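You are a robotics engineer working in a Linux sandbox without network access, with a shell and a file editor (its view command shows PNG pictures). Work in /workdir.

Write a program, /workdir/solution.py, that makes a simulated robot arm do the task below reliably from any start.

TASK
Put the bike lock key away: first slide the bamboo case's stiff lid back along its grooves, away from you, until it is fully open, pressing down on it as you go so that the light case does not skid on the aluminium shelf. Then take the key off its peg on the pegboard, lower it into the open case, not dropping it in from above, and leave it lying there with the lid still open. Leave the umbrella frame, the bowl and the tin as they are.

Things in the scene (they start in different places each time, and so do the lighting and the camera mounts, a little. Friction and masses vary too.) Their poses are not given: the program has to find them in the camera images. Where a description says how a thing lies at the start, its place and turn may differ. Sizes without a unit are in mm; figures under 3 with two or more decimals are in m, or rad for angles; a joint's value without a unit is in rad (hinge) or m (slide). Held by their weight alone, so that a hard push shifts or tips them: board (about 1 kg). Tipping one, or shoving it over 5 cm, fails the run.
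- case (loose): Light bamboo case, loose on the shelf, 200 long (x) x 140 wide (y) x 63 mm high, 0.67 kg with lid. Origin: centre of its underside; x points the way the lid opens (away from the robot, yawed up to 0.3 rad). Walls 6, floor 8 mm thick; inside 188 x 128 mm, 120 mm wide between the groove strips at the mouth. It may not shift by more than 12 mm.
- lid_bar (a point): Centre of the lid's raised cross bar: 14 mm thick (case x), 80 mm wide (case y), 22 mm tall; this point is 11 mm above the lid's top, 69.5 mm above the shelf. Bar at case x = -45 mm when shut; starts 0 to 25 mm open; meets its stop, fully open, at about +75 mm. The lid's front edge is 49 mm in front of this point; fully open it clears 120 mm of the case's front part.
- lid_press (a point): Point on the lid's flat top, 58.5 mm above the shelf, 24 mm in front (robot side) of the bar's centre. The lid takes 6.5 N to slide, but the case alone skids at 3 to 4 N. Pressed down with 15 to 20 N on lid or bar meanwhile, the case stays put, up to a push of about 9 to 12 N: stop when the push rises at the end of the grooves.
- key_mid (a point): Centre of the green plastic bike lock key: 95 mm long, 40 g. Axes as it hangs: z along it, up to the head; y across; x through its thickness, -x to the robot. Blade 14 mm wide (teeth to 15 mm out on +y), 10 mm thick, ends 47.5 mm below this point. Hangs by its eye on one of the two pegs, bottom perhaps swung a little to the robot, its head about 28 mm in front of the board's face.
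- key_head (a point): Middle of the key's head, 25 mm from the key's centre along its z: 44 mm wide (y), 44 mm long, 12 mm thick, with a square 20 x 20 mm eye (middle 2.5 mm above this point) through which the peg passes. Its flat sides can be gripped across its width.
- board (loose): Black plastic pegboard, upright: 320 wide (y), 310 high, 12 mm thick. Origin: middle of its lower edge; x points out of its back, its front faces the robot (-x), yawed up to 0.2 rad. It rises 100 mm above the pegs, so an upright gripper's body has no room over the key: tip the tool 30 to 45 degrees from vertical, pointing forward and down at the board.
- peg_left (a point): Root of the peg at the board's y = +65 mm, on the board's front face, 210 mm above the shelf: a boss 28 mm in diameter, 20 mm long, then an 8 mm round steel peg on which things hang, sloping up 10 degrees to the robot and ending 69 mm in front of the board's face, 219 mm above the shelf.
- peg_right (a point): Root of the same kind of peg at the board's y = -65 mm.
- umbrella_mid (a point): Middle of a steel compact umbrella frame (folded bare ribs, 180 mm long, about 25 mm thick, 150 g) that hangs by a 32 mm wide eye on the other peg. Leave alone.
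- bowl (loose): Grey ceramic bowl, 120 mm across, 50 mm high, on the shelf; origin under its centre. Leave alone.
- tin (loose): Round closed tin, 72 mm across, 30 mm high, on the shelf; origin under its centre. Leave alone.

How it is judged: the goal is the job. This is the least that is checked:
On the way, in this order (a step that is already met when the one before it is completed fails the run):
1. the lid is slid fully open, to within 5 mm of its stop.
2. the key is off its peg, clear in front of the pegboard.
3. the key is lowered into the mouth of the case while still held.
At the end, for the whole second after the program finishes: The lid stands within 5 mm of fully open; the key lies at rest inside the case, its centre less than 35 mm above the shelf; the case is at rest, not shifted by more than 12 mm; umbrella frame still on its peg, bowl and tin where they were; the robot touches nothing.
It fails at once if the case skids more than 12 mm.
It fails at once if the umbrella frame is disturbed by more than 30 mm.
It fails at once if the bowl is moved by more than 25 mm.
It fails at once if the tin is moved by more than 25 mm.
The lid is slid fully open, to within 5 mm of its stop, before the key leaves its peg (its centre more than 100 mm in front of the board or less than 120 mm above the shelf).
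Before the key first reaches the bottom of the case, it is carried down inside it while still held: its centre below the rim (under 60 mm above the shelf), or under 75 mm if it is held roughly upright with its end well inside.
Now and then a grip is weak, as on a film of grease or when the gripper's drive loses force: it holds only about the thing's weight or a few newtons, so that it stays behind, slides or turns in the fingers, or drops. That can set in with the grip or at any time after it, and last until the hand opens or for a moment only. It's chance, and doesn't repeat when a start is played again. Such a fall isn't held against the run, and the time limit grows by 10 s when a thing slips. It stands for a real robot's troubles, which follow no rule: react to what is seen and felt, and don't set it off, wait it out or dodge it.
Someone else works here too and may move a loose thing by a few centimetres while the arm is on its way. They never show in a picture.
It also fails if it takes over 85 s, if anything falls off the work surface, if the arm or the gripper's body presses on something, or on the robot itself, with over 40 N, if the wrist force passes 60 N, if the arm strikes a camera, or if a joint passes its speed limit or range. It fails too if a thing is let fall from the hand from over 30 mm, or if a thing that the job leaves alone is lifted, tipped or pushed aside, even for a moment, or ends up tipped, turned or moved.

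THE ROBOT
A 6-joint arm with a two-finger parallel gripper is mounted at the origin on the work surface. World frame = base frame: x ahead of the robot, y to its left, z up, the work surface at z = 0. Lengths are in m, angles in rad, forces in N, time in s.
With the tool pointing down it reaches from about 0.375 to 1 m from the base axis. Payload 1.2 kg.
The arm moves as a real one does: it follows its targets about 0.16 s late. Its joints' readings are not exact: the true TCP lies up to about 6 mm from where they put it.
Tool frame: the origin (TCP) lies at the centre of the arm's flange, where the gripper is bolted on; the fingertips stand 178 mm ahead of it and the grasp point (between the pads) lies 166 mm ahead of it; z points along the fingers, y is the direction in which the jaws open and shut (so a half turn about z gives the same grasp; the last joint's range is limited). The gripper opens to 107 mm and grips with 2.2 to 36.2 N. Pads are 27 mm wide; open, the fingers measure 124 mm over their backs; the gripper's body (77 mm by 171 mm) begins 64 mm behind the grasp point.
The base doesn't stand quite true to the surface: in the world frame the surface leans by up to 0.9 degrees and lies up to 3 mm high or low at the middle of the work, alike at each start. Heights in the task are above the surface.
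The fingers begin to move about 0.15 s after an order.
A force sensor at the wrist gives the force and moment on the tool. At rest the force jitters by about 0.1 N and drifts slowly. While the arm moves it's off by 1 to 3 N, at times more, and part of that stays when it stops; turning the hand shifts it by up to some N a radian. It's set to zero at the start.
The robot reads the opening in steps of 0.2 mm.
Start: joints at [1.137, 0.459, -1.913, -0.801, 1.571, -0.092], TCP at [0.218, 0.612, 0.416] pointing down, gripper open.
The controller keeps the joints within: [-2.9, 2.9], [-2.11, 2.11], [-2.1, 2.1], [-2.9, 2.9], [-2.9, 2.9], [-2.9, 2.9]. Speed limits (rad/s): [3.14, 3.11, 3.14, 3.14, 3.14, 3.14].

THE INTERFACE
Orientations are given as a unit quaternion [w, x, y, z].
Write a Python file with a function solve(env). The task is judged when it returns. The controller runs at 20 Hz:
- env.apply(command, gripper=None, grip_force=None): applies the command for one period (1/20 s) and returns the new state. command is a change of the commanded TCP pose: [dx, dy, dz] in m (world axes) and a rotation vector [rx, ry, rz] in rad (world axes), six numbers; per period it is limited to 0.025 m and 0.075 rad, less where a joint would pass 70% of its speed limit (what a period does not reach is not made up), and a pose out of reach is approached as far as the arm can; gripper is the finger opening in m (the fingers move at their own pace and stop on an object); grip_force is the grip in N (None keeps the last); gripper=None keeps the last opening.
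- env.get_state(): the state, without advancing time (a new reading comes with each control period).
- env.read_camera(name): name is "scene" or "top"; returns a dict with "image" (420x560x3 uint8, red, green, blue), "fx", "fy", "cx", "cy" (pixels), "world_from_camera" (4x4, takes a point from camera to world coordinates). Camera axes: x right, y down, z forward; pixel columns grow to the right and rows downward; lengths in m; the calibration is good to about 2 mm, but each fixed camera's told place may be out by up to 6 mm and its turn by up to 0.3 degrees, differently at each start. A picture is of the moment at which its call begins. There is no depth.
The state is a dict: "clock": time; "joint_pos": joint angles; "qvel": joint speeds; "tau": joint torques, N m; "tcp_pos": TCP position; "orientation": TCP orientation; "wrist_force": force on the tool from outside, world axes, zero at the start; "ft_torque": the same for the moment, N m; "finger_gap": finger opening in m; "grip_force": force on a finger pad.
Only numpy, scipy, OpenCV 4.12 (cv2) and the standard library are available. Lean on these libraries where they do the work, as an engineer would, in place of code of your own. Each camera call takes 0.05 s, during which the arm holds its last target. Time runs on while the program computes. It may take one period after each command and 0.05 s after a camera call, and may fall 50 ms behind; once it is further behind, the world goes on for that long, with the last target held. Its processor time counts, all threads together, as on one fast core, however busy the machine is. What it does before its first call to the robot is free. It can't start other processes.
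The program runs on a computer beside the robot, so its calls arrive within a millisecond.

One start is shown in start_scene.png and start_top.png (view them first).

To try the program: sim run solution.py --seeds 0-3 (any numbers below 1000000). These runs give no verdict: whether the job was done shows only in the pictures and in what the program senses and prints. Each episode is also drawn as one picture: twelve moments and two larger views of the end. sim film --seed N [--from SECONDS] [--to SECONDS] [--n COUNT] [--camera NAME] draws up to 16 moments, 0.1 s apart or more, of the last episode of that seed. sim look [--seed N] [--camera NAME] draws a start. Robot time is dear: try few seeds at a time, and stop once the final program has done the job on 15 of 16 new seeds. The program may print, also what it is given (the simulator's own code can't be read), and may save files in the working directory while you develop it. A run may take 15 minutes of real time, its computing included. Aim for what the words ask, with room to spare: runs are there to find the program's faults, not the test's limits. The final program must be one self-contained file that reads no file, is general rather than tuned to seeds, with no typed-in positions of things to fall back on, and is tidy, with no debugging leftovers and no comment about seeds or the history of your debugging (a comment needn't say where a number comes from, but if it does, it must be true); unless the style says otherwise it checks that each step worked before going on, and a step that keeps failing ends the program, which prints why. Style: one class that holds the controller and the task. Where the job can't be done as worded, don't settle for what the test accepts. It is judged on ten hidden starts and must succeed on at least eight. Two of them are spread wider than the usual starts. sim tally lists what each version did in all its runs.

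View /workdir/start_scene.png

View /workdir/start_top.png

```bash
cd /workdir; ls -la; sim --help; nproc; python3 -c "import sys,numpy,scipy,cv2;print(sys.version,numpy.__version__,scipy.__version__,cv2.__version__)"
```

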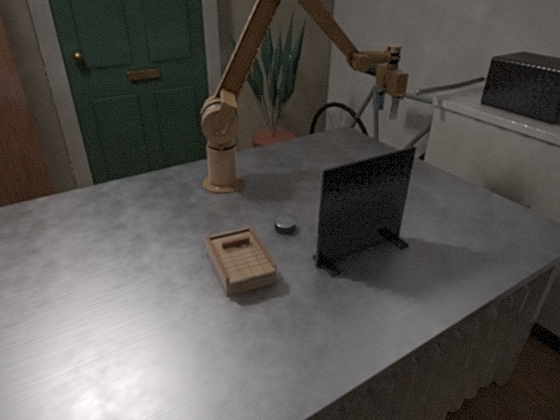

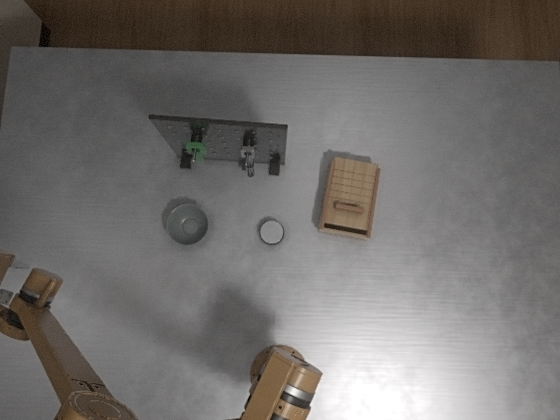

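```text
total 628
drwxr-xr-x  3 agent agent   4096 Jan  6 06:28 .
drwxr-xr-x 23 root  root    4096 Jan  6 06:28 ..
drwxr-xr-x  2 agent agent   4096 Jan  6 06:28 pics
-rw-r--r--  1 agent agent 338587 Jan  1  1970 start_scene.png
-rw-r--r--  1 agent agent 287664 Jan  1  1970 start_top.png
usage: sim [-h] {run,look,film,tally} ...

positional arguments:
  {run,look,film,tally}

options:
  -h, --help            show this help message and exit
4
3.13.15 (main, Aug  5 2026, 12:25:43) [GCC 15.3.0] 2.3.5 1.16.1 4.12.0
```

```bash
cd /workdir; sim run --help; sim look --help; sim film --help; sim tally; ls pics
cat > probe.py <<'E'
import numpy as np, pickle, time
def solve(env):
    s=env.get_state(); print(s)
    out={}
    for n in ("scene","top"):
        ims=[env.read_camera(n) for _ in range(8)]
        c=ims[0]; print(n,{k:v for k,v in c.items() if k!='image'})
        out[n]=dict(c,images=[i['image'] for i in ims])
    out['state']=s
    import os
    k=len([f for f in os.listdir('/workdir/data') if f.startswith('st')])
    pickle.dump(out,open(f'/workdir/data/st{k}.pkl','wb'))
E
mkdir -p data; time sim run probe.py --seeds 0
```

```text
usage: sim run [-h] [--seeds SEEDS] [--film] program

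positional arguments:
  program

options:
  -h, --help     show this help message and exit
  --seeds SEEDS
  --film
usage: sim look [-h] [--seed SEED] [--camera CAMERA]

options:
  -h, --help       show this help message and exit
  --seed SEED
  --camera CAMERA
usage: sim film [-h] [--seed SEED] [--from START] [--to STOP] [--n N]
                [--camera CAMERA]

options:
  -h, --help       show this help message and exit
  --seed SEED
  --from START
  --to STOP
  --n N
  --camera CAMERA
no runs yet
seed 0: ran (2.1 s)
  peaks (forces smoothed over 0.04 s; joint_speed as a share of its limit): {'wrist_N': 0.03, 'joint_speed': 0.0}
  printed:
    {'clock': 0.0, 'joint_pos': array([ 1.1365996 ,  0.45851829, -1.91328362, -0.80003658,  1.57080283,
           -0.09240424]), 'qvel': array([ 0.00098182, -0.00058953, -0.0018153 , -0.00119143, -0.00184995,
           -0.0003672 ]), 'tau': array([-9.11100500e-02, -2.31046215e+01,  8.30671555e+00, -1.97510886e+00,
           -5.73757038e-03,  4.24580035e-03]), 'tcp_pos': array([0.21782165, 0.61226765, 0.41584405]), 'orientation': array([ 2.38805698e-04,  8.17060624e-01,  5.76551561e-01, -4.21576657e-04]), 'wrist_force': array([0., 0., 0.]), 'ft_torque': array([-6.00675811e-05, -8.45170056e-04,  5.11252156e-04]), 'grip_force': 0.0, 'finger_gap': 0.106769}
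    scene {'fx': 411.5940880527693, 'fy': 411.5940880527693, 'cx': 282.12862902229443, 'cy': 201.13629839781984, 'world_from_camera': array([[ 0.57507528,  0.43211035, -0.69467191,  1.29608108],
           [ 0.81809545, -0.30673005,  0.486453  , -0.58603643],
           [-0.00287538, -0.84805502, -0.52990038,  0.79188298],
           [ 0.        ,  0.        ,  0.        ,  1.        ]])}
    top {'fx': 452.0680138533794, 'fy': 452.0680138533794, 'cx': 281.2681415670057, 'cy': 207.80610296476925, 'world_from_camera': array([[-0.0072671 , -0.98220221,  0.18768595,  0.23233417],
           [-0.99995906,  0.00612581, -0.00666016,  0.00892474],
           [ 0.00539189, -0.18772666, -0.98220651,  1.26028006],
           [ 0.        ,  0.        ,  0.        ,  1.        ]])}
1 run

real	0m4.163s
user	0m0.024s
sys	0m0.008s
```

```bash
cd /workdir; sim run probe.py --seeds 1-11 | grep -v -e tau -e "^    *\[" | cut -c1-170 | grep -e seed -e fx; ls -l data pics
```

```text
seed 1: ran (2.1 s)
    scene {'fx': 411.5940880527693, 'fy': 411.5940880527693, 'cx': 282.12862902229443, 'cy': 201.13629839781984, 'world_from_camera': array([[ 5.89444369e-01,  4.08241593
    top {'fx': 452.0680138533794, 'fy': 452.0680138533794, 'cx': 281.2681415670057, 'cy': 207.80610296476925, 'world_from_camera': array([[-0.0419765 , -0.97995465,  0.19
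seed 2: ran (2.1 s)
    scene {'fx': 411.5940880527693, 'fy': 411.5940880527693, 'cx': 282.12862902229443, 'cy': 201.13629839781984, 'world_from_camera': array([[ 0.57081437,  0.41915282, -0
    top {'fx': 452.0680138533794, 'fy': 452.0680138533794, 'cx': 281.2681415670057, 'cy': 207.80610296476925, 'world_from_camera': array([[ 0.01208881, -0.98162985,  0.19
seed 3: ran (2.1 s)
    scene {'fx': 411.5940880527693, 'fy': 411.5940880527693, 'cx': 282.12862902229443, 'cy': 201.13629839781984, 'world_from_camera': array([[ 0.57258962,  0.42750312, -0
    top {'fx': 452.0680138533794, 'fy': 452.0680138533794, 'cx': 281.2681415670057, 'cy': 207.80610296476925, 'world_from_camera': array([[ 0.02308132, -0.98663667,  0.16
seed 4: ran (2.1 s)
    scene {'fx': 411.5940880527693, 'fy': 411.5940880527693, 'cx': 282.12862902229443, 'cy': 201.13629839781984, 'world_from_camera': array([[ 0.56852832,  0.41006188, -0
    top {'fx': 452.0680138533794, 'fy': 452.0680138533794, 'cx': 281.2681415670057, 'cy': 207.80610296476925, 'world_from_camera': array([[ 0.09388487, -0.97570615,  0.19
seed 5: ran (2.1 s)
    scene {'fx': 411.5940880527693, 'fy': 411.5940880527693, 'cx': 282.12862902229443, 'cy': 201.13629839781984, 'world_from_camera': array([[ 0.57542878,  0.42982389, -0
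    top {'fx': 452.0680138533794, 'fy': 452.0680138533794, 'cx': 281.2681415670057, 'cy': 207.80610296476925, 'world_from_camera': array([[-0.01584615, -0.98299919,  0.18
seed 6: ran (2.1 s)
    scene {'fx': 411.5940880527693, 'fy': 411.5940880527693, 'cx': 282.12862902229443, 'cy': 201.13629839781984, 'world_from_camera': array([[ 5.83250261e-01,  4.23762475
    top {'fx': 452.0680138533794, 'fy': 452.0680138533794, 'cx': 281.2681415670057, 'cy': 207.80610296476925, 'world_from_camera': array([[ 0.01038186, -0.98510732,  0.17
seed 7: ran (2.1 s)
    scene {'fx': 411.5940880527693, 'fy': 411.5940880527693, 'cx': 282.12862902229443, 'cy': 201.13629839781984, 'world_from_camera': array([[ 0.59801512,  0.39486717, -0
    top {'fx': 452.0680138533794, 'fy': 452.0680138533794, 'cx': 281.2681415670057, 'cy': 207.80610296476925, 'world_from_camera': array([[ 0.11322948, -0.97304979,  0.20
seed 8: ran (2.1 s)
    scene {'fx': 411.5940880527693, 'fy': 411.5940880527693, 'cx': 282.12862902229443, 'cy': 201.13629839781984, 'world_from_camera': array([[ 0.55768513,  0.4018731 , -0
    top {'fx': 452.0680138533794, 'fy': 452.0680138533794, 'cx': 281.2681415670057, 'cy': 207.80610296476925, 'world_from_camera': array([[ 0.0235218 , -0.98494763,  0.17
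seed 9: ran (2.1 s)
    scene {'fx': 411.5940880527693, 'fy': 411.5940880527693, 'cx': 282.12862902229443, 'cy': 201.13629839781984, 'world_from_camera': array([[ 5.79374473e-01,  4.12223282
    top {'fx': 452.0680138533794, 'fy': 452.0680138533794, 'cx': 281.2681415670057, 'cy': 207.80610296476925, 'world_from_camera': array([[-4.73080275e-02, -9.79440096e-0
seed 10: ran (2.1 s)
    scene {'fx': 411.5940880527693, 'fy': 411.5940880527693, 'cx': 282.12862902229443, 'cy': 201.13629839781984, 'world_from_camera': array([[ 0.58912573,  0.42987446, -0
    top {'fx': 452.0680138533794, 'fy': 452.0680138533794, 'cx': 281.2681415670057, 'cy': 207.80610296476925, 'world_from_camera': array([[ 0.0258899 , -0.98854918,  0.14
seed 11: ran (2.1 s)
    scene {'fx': 411.5940880527693, 'fy': 411.5940880527693, 'cx': 282.12862902229443, 'cy': 201.13629839781984, 'world_from_camera': array([[ 0.56000796,  0.43301779, -0
    top {'fx': 452.0680138533794, 'fy': 452.0680138533794, 'cx': 281.2681415670057, 'cy': 207.80610296476925, 'world_from_camera': array([[-0.00598054, -0.98240702,  0.18
data:
total 132336
-rw-r--r-- 1 agent agent 11291629 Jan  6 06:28 st0.pkl
-rw-r--r-- 1 agent agent 11291629 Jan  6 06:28 st1.pkl
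-rw-r--r-- 1 agent agent 11291629 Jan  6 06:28 st10.pkl
-rw-r--r-- 1 agent agent 11291629 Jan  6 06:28 st11.pkl
-rw-r--r-- 1 agent agent 11291629 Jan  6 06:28 st2.pkl
-rw-r--r-- 1 agent agent 11291629 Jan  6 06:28 st3.pkl
-rw-r--r-- 1 agent agent 11291629 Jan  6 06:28 st4.pkl
-rw-r--r-- 1 agent agent 11291629 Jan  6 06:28 st5.pkl
-rw-r--r-- 1 agent agent 11291629 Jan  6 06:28 st6.pkl
-rw-r--r-- 1 agent agent 11291629 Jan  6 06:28 st7.pkl
-rw-r--r-- 1 agent agent 11291629 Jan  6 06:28 st8.pkl
-rw-r--r-- 1 agent agent 11291629 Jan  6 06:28 st9.pkl

pics:
total 0
```

```bash
cd /workdir; cat > v.py <<'E'
import pickle,numpy as np,cv2
def load(k): return pickle.load(open(f'data/st{k}.pkl','rb'))
def avg(c): return np.mean(c['images'],0)
def save(n,im): cv2.imwrite(n,np.clip(im,0,255).astype(np.uint8)[...,::-1])
def grid(ims,n): return np.vstack([np.hstack(ims[i:i+n]) for i in range(0,len(ims),n)])
E
python3 -c "
from v import *
D=[load(k) for k in range(12)]
for n in ('top','scene'): save(f'g_{n}.png',grid([avg(d[n]) for d in D],3))
d=D[0]['top'];print(np.std(np.array(d['images'],float),0).mean())
save('z.png',cv2.resize(avg(d)[80:280,120:420],None,fx=5,fy=5,interpolation=cv2.INTER_CUBIC)*1.4)
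"
```

View /workdir/g_top.png

View /workdir/g_scene.png

View /workdir/z.png

```text
2.0673244820253736
```

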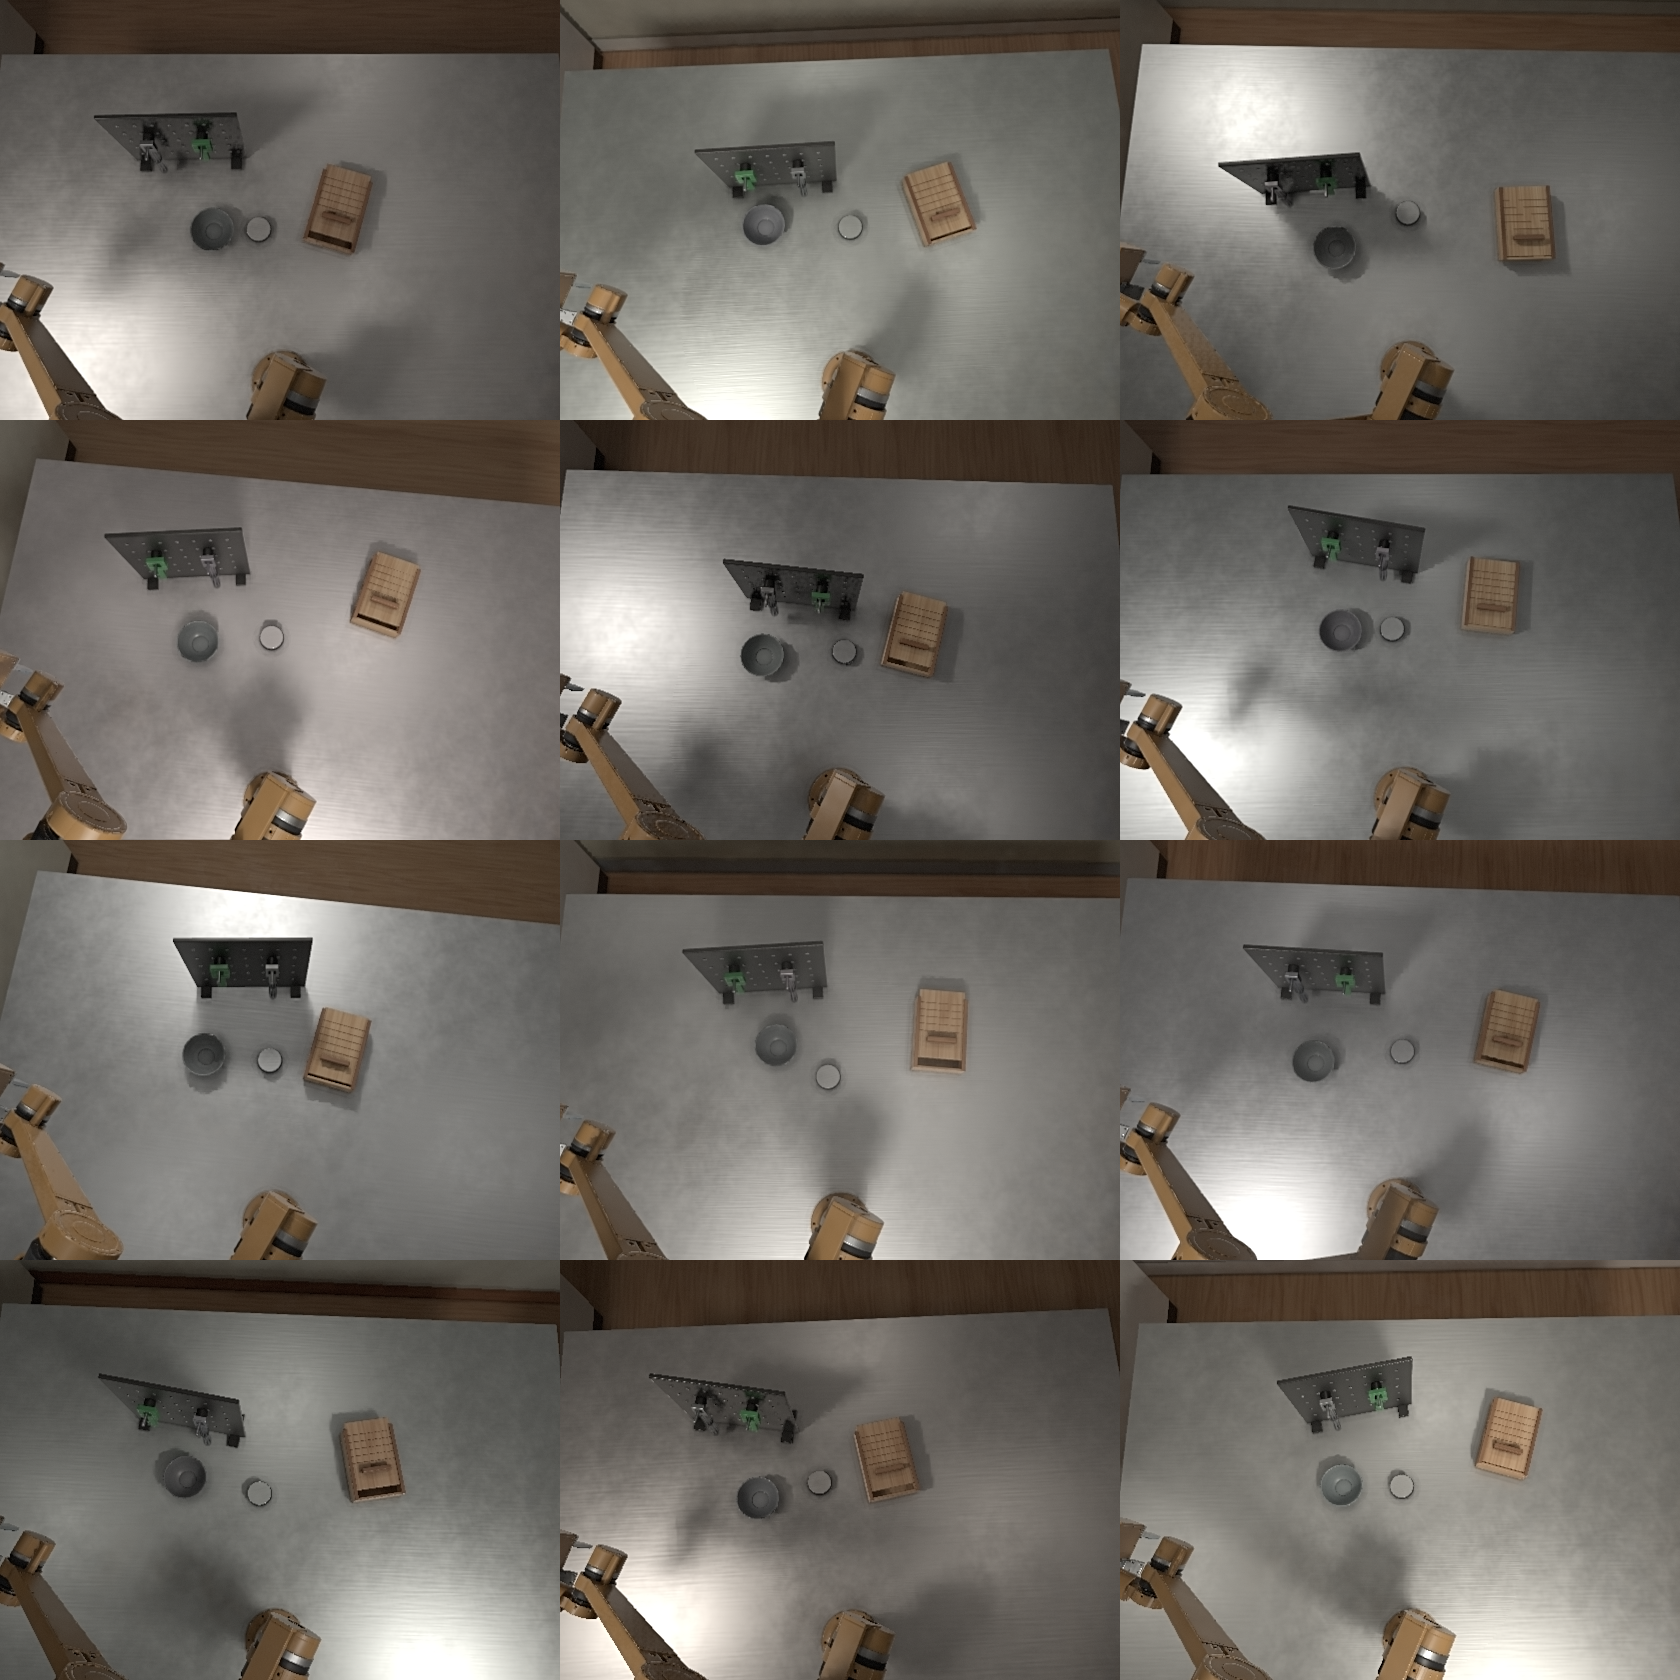

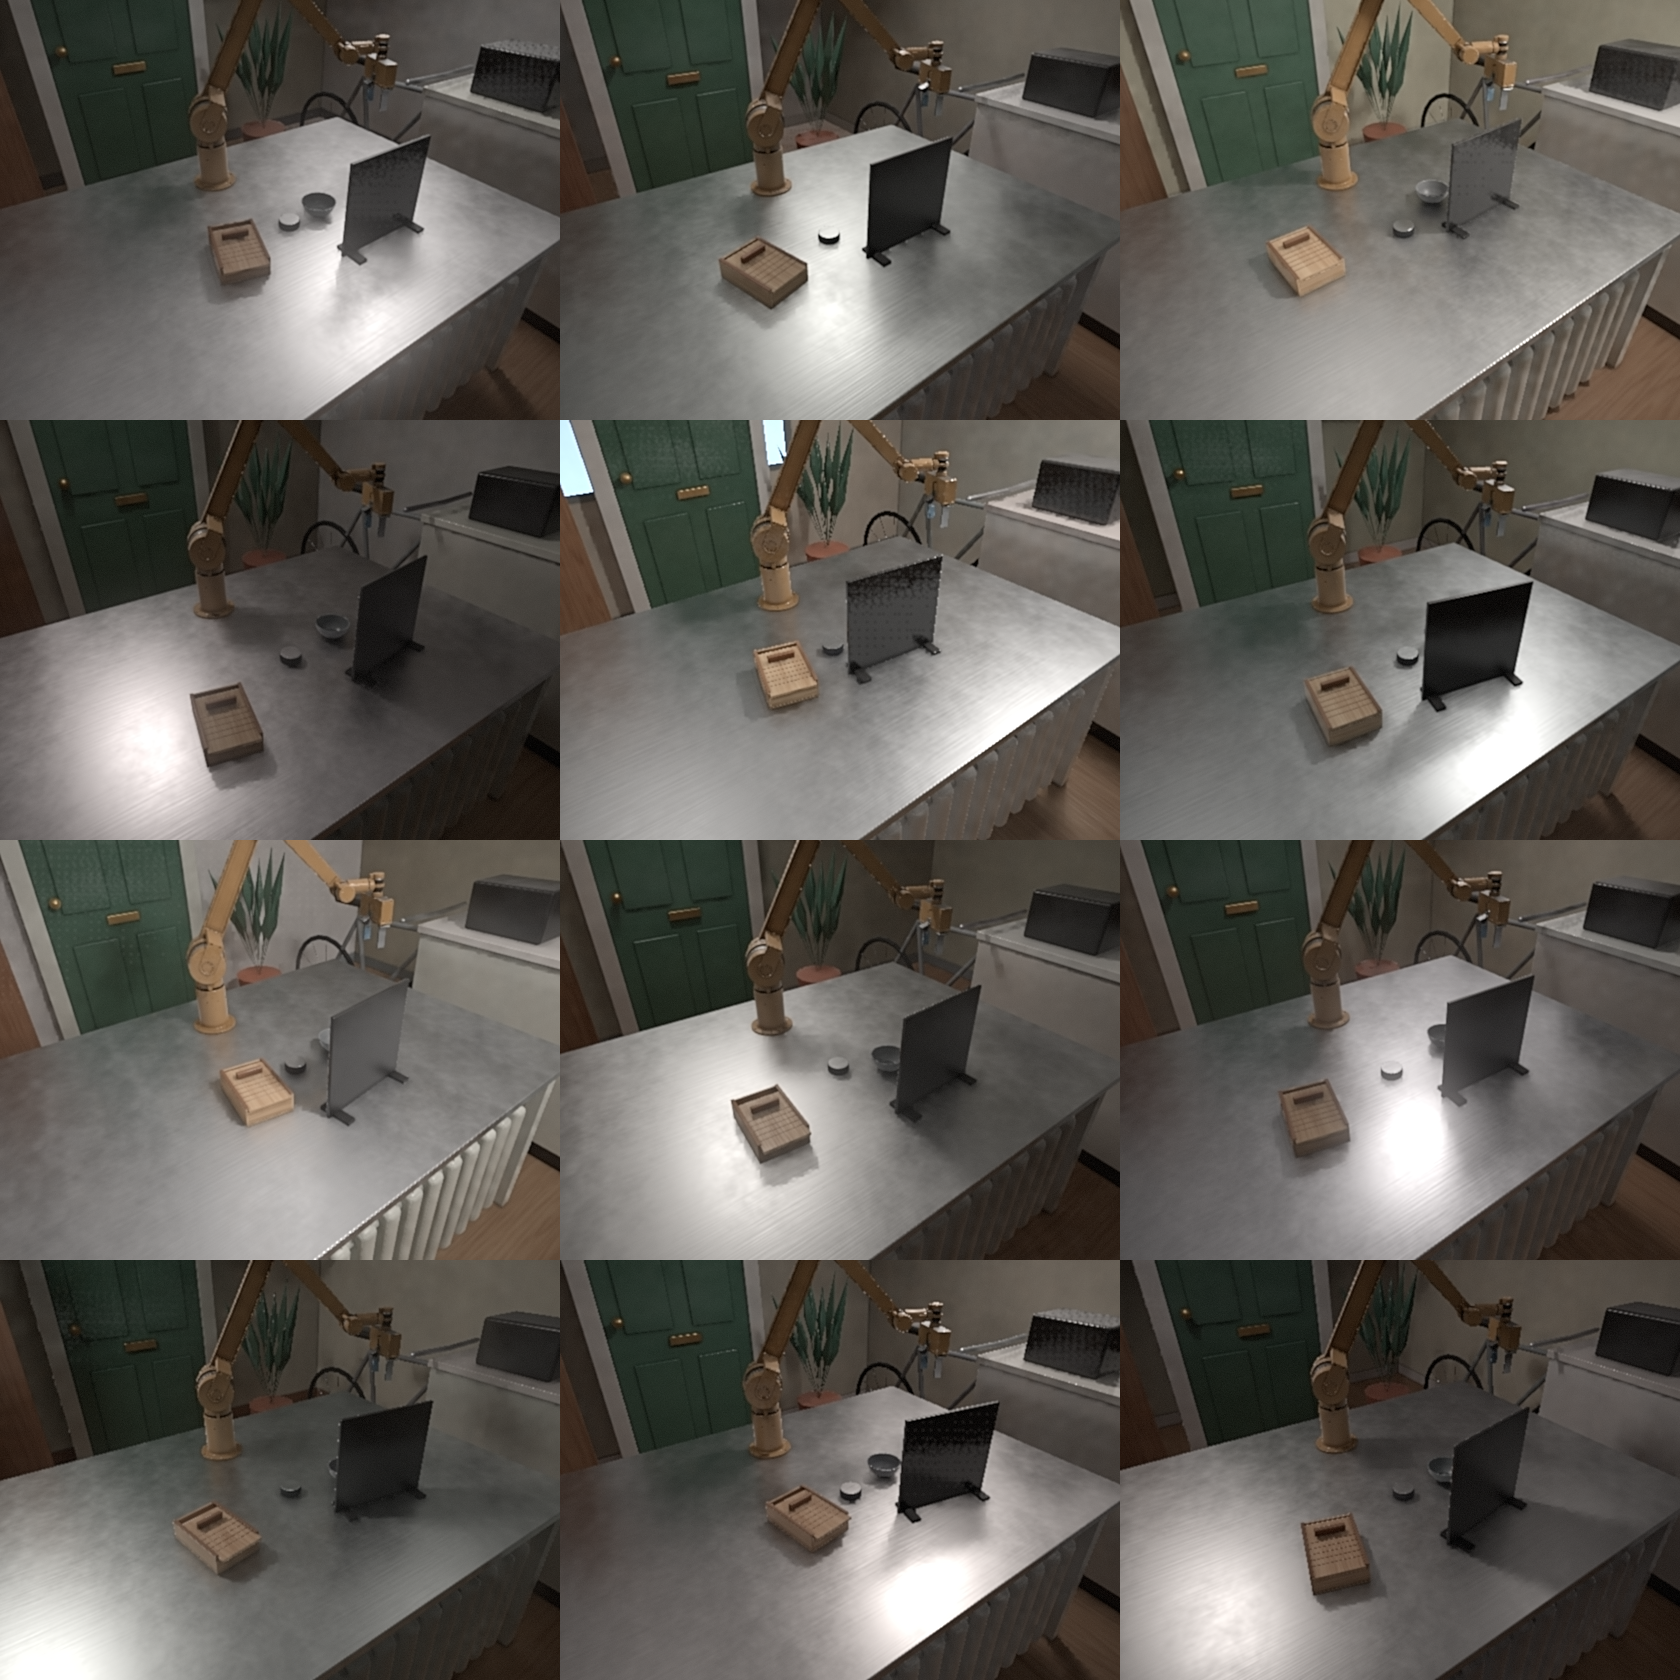

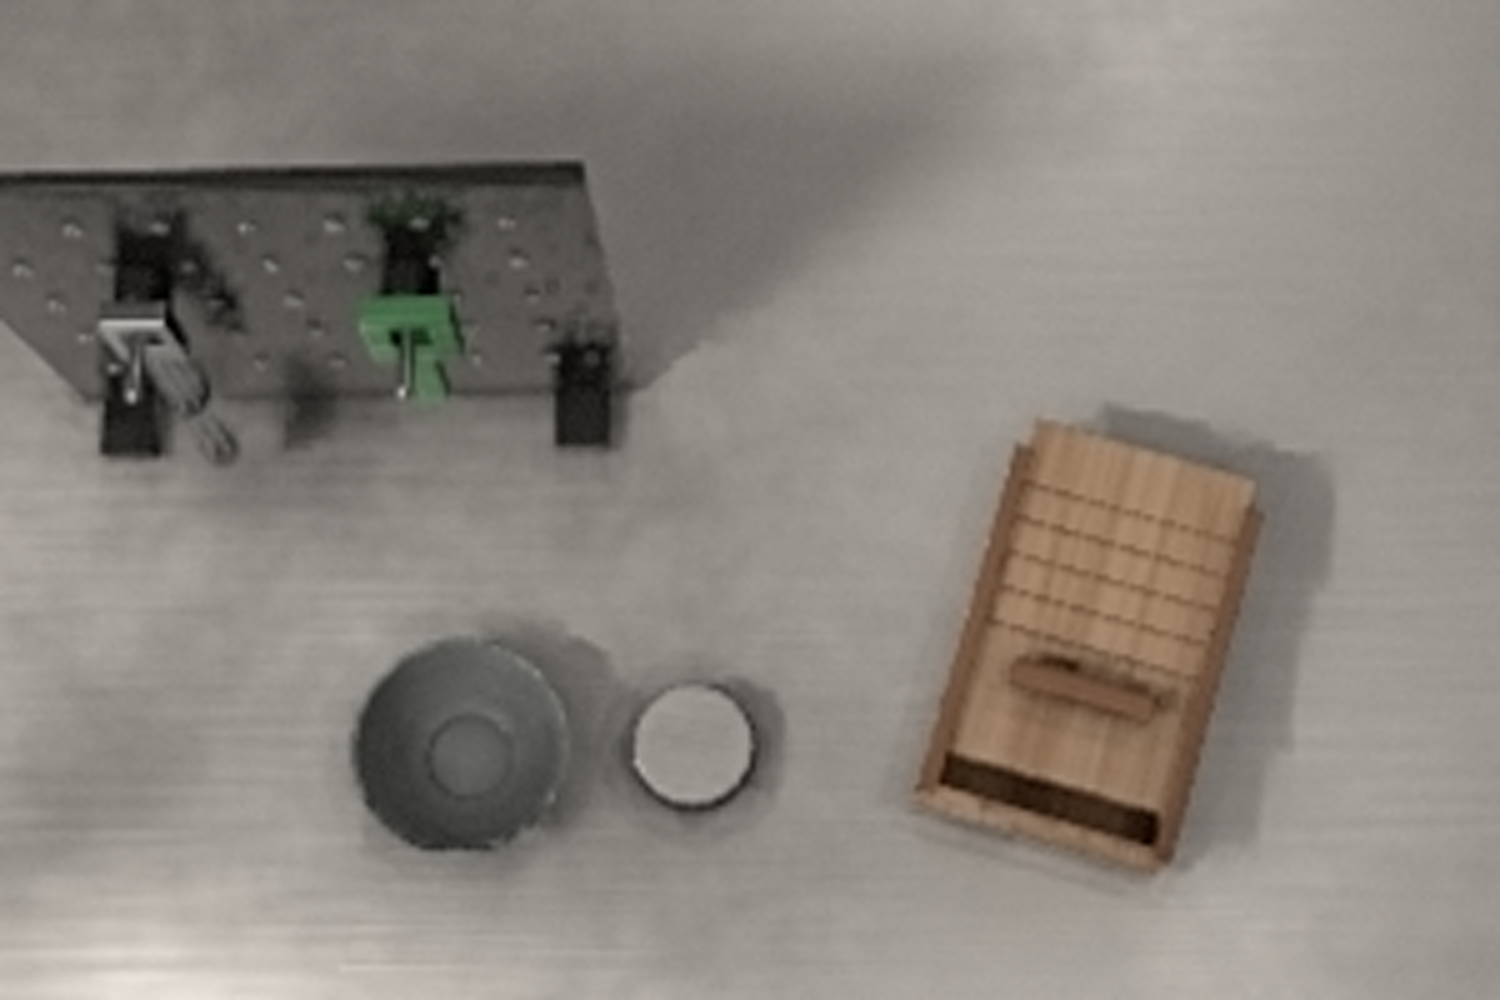

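```bash
cd /workdir; python3 -c "
from v import *
D=[load(k) for k in range(12)]
def crop(im,c,h,f): 
    x,y=c; return cv2.resize(im[y-h:y+h,x-h:x+h],None,fx=f,fy=f,interpolation=cv2.INTER_CUBIC)
save('z.png',grid([crop(avg(D[0]['scene']),(240,252),50,6)*1.4,crop(avg(D[1]['scene']),(205,270),50,6)*1.4,crop(avg(D[2]['scene']),(187,260),50,6),crop(avg(D[2]['top']),(405,225),50,6)*1.3,crop(avg(D[7]['top']),(380,190),50,6),crop(avg(D[1]['top']),(380,203),50,6)],3))
save('z2.png',grid([crop(avg(D[0]['scene']),(385,200),75,4)*1.4,crop(avg(D[6]['scene']),(365,210),75,4)*1.4,crop(avg(D[3]['scene']),(390,205),75,4)*2.5,crop(avg(D[2]['top']),(175,170),75,4)*2,crop(avg(D[7]['top']),(197,130),75,4)*1.5,crop(avg(D[0]['scene']),(380,80),50,6)*1.6],3))
"
```

View /workdir/z.png

View /workdir/z2.png

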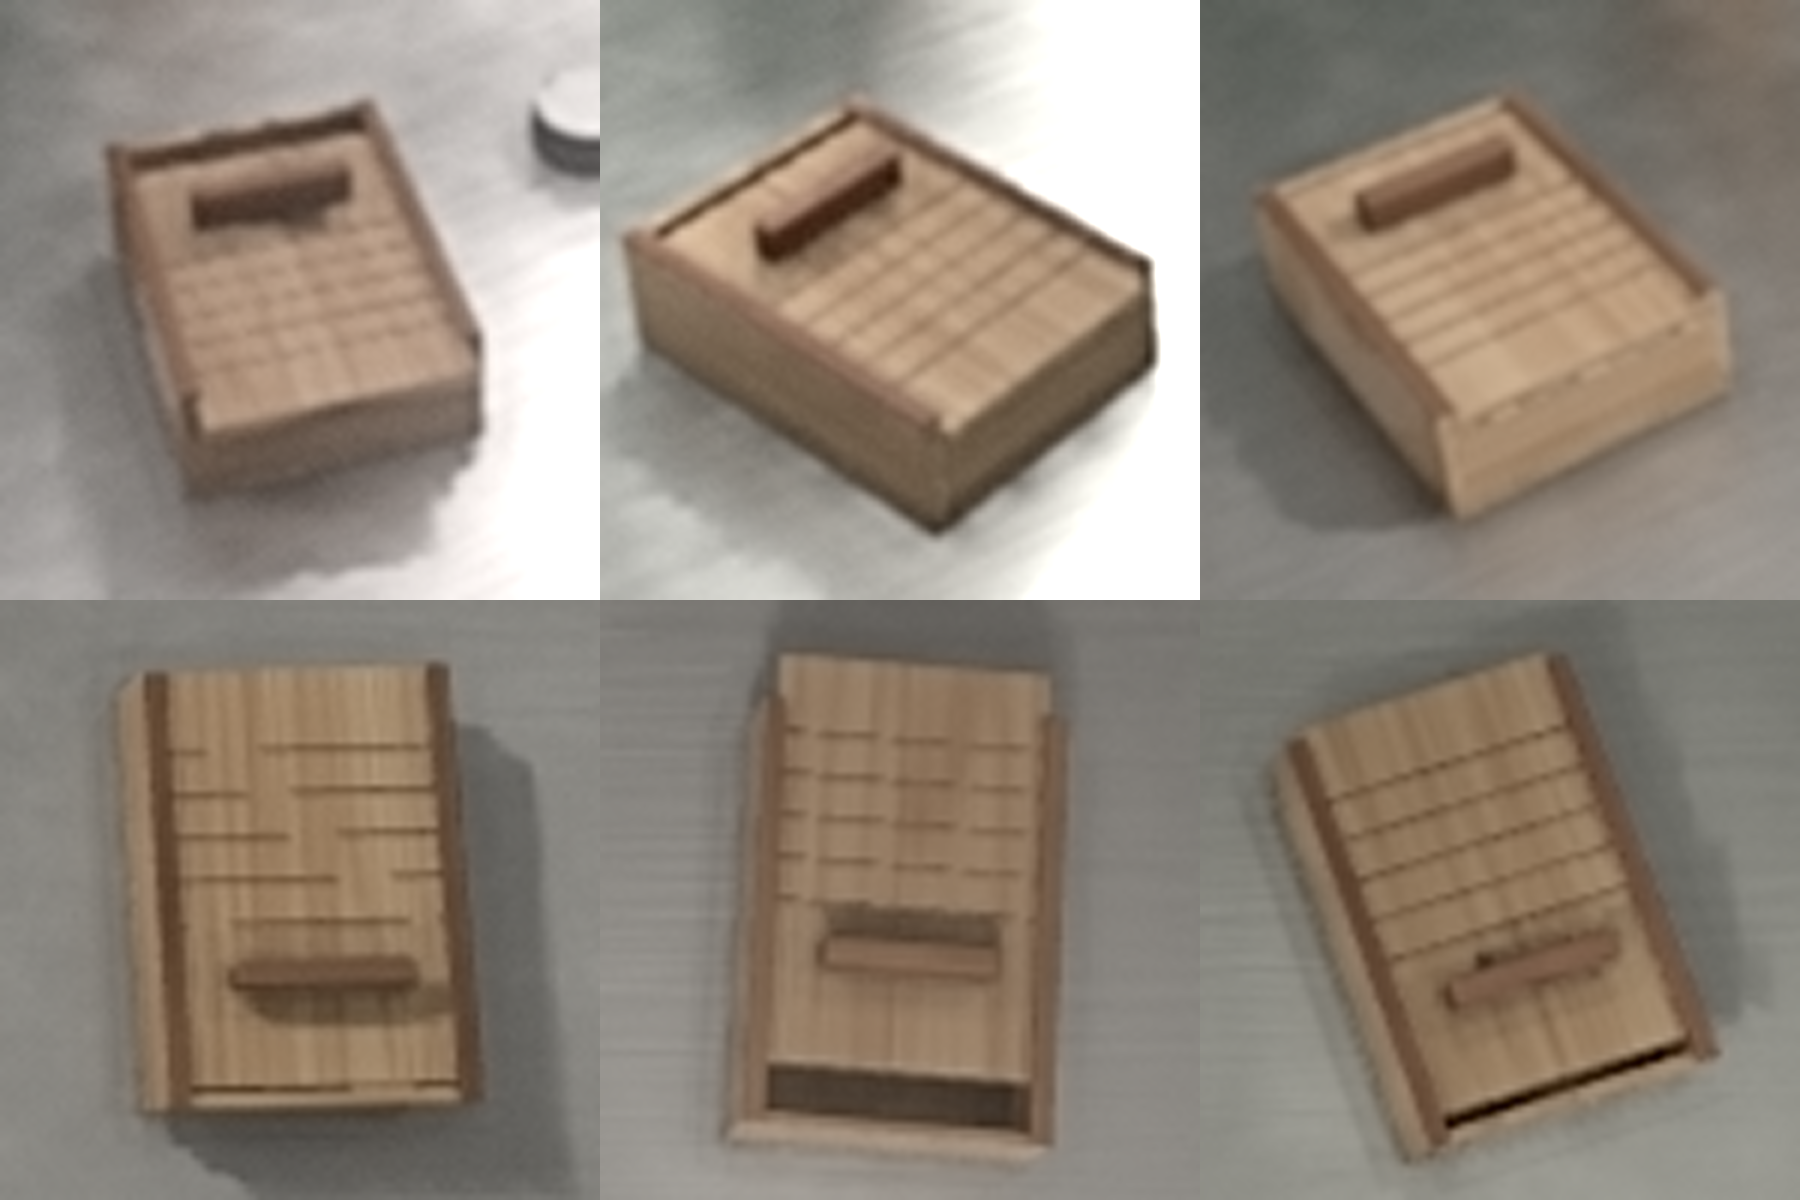

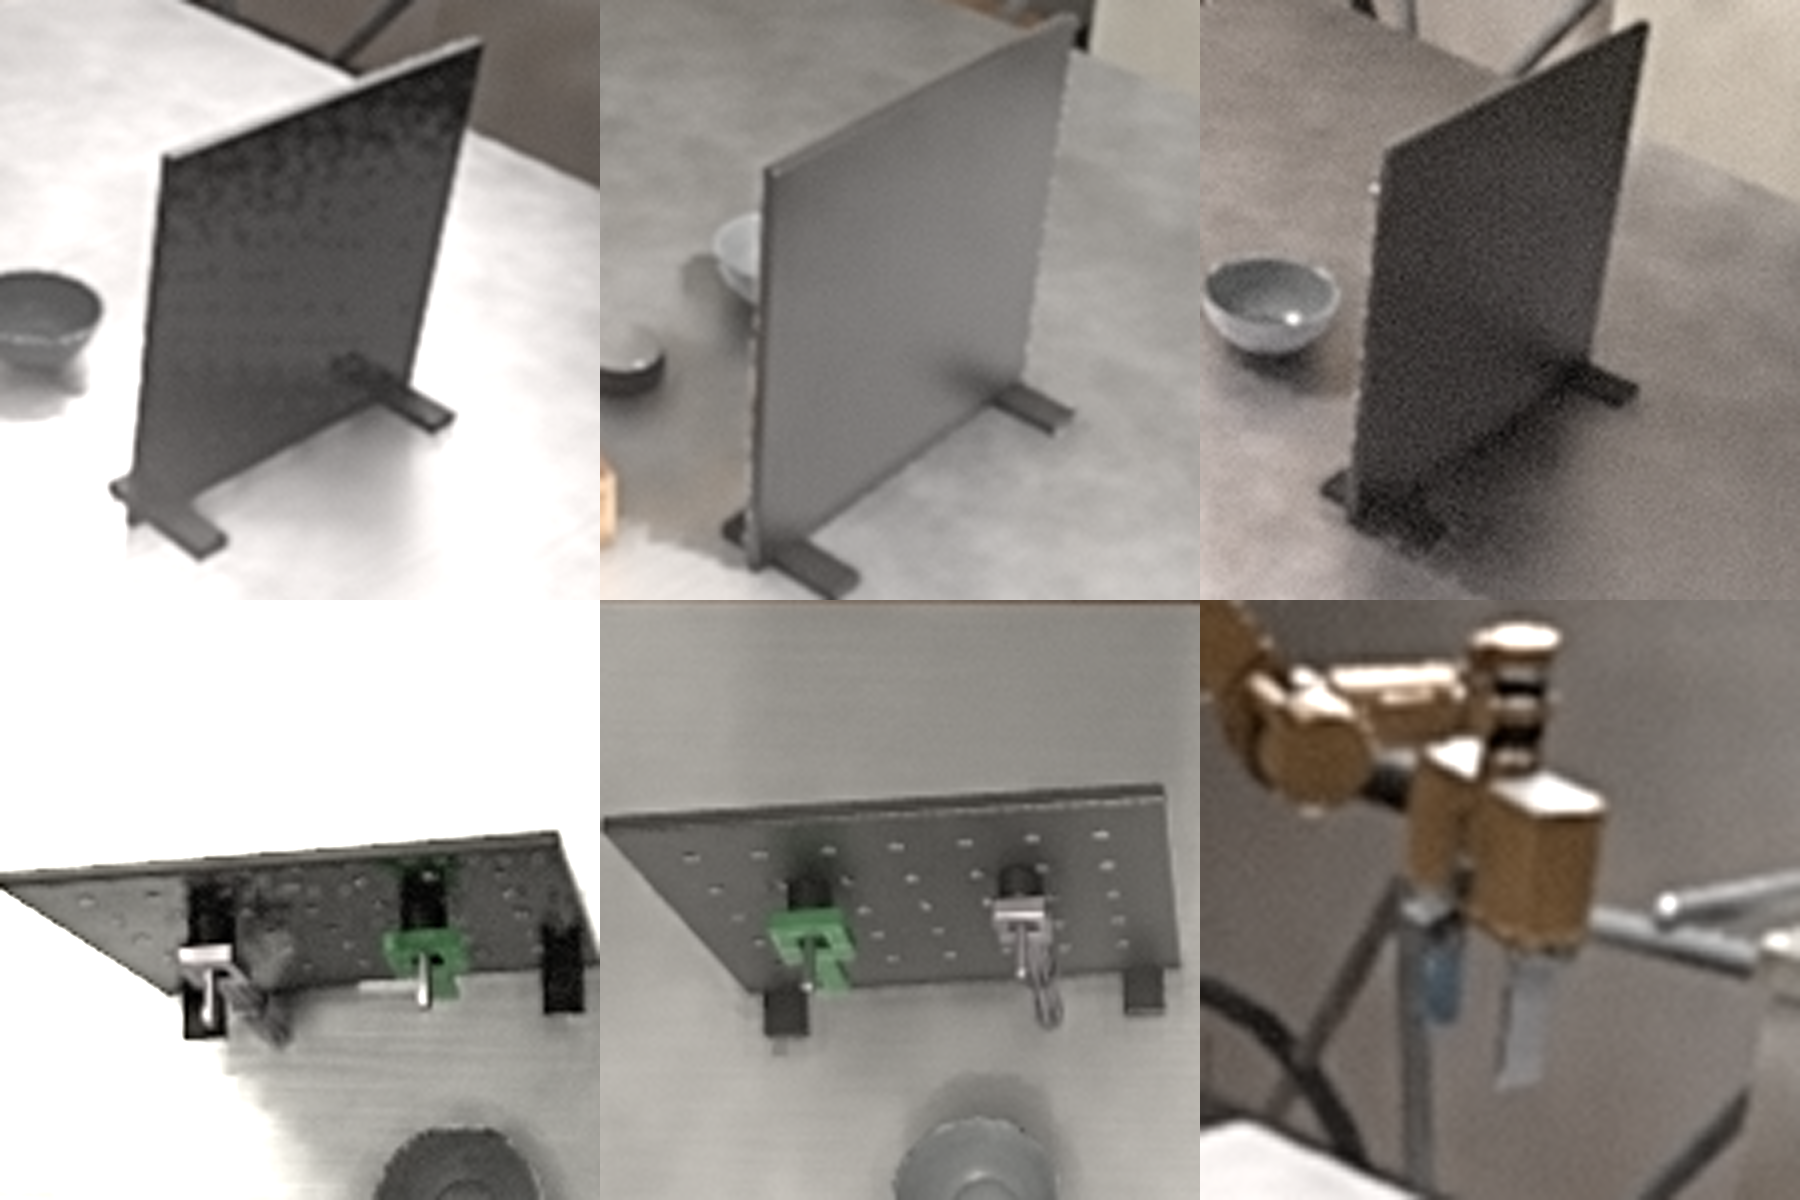

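```bash
cd /workdir; cat > probe2.py <<'E'
import numpy as np, pickle
from scipy.spatial.transform import Rotation as R
def solve(env):
    log=[];pics=[]
    s=env.get_state()
    P=s['tcp_pos'].copy(); Q=R.from_quat(s['orientation'],scalar_first=True)
    def step(d,g=None):
        s=env.apply(d,g); log.append(dict(s,cmd=P.copy(),cq=Q.as_quat())); return s
    def go(gp,yaw,tilt,T,spin=0,g=None):
        nonlocal P,Q
        q=R.from_euler('z',yaw)*R.from_euler('y',-tilt)*R.from_euler('x',np.pi)*R.from_euler('z',spin)
        p=np.array(gp)-q.apply([0,0,.166])
        p0,q0=P.copy(),Q; rv=(q*q0.inv()).as_rotvec(); n=int(T*20)
        for i in range(1,n+1):
            u=i/n;u=u*u*(3-2*u)
            pn=p0+(p-p0)*u; qn=R.from_rotvec(rv*u)*q0
            d=np.r_[pn-P,(qn*Q.inv()).as_rotvec()];P,Q=pn,qn
            step(d,g)
        for i in range(14): s=step(np.zeros(6),g)
        print(np.round(s['clock'],1),'err',np.round((s['tcp_pos']-P)*1e3,1),np.round((R.from_quat(s['orientation'],scalar_first=True)*Q.inv()).as_rotvec(),3),'q',np.round(s['joint_pos'],2),'F',np.round(s['wrist_force'],2),s['finger_gap'])
        pics.append((s,env.read_camera('top'),env.read_camera('scene')))
    go([.36,.36,.3],.7,0,1.5)
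    go([.47,-.15,.25],-.3,0,2.5,g=0)
    go([.47,-.15,.13],0,0,1.5,spin=1.57)
    go([.57,-.15,.13],0,0,4,spin=1.57)
    go([.47,-.15,.2],0,0,1.5,g=.08)
    go([.50,.15,.21],0,.6,2.5)
    go([.55,.15,.21],0,.6,2)
    go([.47,.15,.21],0,.6,2)
    go([.43,.15,.21],0,.6,1)
    go([.45,-.1,.21],.3,.7,2)
    go([.43,-.15,.12],.3,0,2)
    go([.43,-.15,.12],-.3,-.25,2)
    pickle.dump((log,pics),open('/workdir/data/kin.pkl','wb'))
E
sim run probe2.py --seeds 0; ls pics
```

```text
seed 0: ran (35.4 s)
  peaks (forces smoothed over 0.04 s; joint_speed as a share of its limit): {'wrist_N': 6.98, 'joint_speed': 0.48}
  printed:
    2.2 err [17.2 23.  15.1] [-0.014  0.015  0.   ] q [ 0.68  0.18 -2.1  -0.7   1.57 -0.02] F [ 1.38 -0.42 -0.6 ] 0.106769
    5.5 err [78.6 62.2 62.9] [0.018 0.075 0.   ] q [-0.27  0.21 -2.04 -0.61  1.57  0.03] F [ 2.32 -3.94 -0.67] 0.000382
    7.8 err [112.4  56.2  76.7] [0.09  0.024 0.001] q [-0.27  0.44 -2.1  -0.92  1.65  1.3 ] F [ 0.31 -6.51 -0.63] 0.000382
    12.6 err [112.4  56.2  76.6] [0.09  0.024 0.001] q [-0.23  0.57 -1.84 -0.79  1.65  1.34] F [ 0.32 -6.73 -0.51] 0.000382
    14.9 err [112.5  56.2  76.5] [-0.024  0.09  -0.014] q [-0.26  0.32 -2.01 -0.68  1.53 -0.24] F [ 2.5  -3.07 -0.55] 0.080029
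    18.2 err [154.4  59.   94.9] [-0.013  0.117 -0.026] q [ 0.27  0.47 -2.1  -1.46  1.42  0.25] F [ 3.   -7.12  0.32] 0.080029
    21.0 err [154.3  59.2  94.7] [-0.013  0.117 -0.026] q [ 0.25  0.53 -1.97 -1.39  1.43  0.23] F [ 2.38 -3.05  1.48] 0.080029
    23.8 err [175.7  67.7 102.8] [-0.016  0.128 -0.028] q [ 0.28  0.44 -2.1  -1.42  1.42  0.27] F [ 2.41 -2.84  1.58] 0.080029
    25.6 err [205.   80.1 114.9] [-0.022  0.144 -0.032] q [ 0.31  0.41 -2.1  -1.36  1.4   0.3 ] F [ 2.59 -3.22  1.25] 0.080029
    28.4 err [242.5  90.9 130.7] [-0.069  0.15  -0.036] q [-0.18  0.42 -2.1  -1.45  1.78 -0.4 ] F [ 1.93 -1.77  1.83] 0.080029
    31.2 err [242.5  90.8 130.7] [-0.086  0.145 -0.014] q [-0.17  0.48 -1.8  -0.58  1.46 -0.45] F [ 2.47 -1.74 -0.33] 0.080029
    34.0 err [242.5  90.8 130.7] [ 0.008  0.169 -0.004] q [-0.18  0.54 -1.58 -0.14  1.58  0.12] F [ 2.44 -3.91 -1.29] 0.080029
seed 0 drawn, picture: /workdir/pics/film_13_0.png
1 run
film_13_0.png
```

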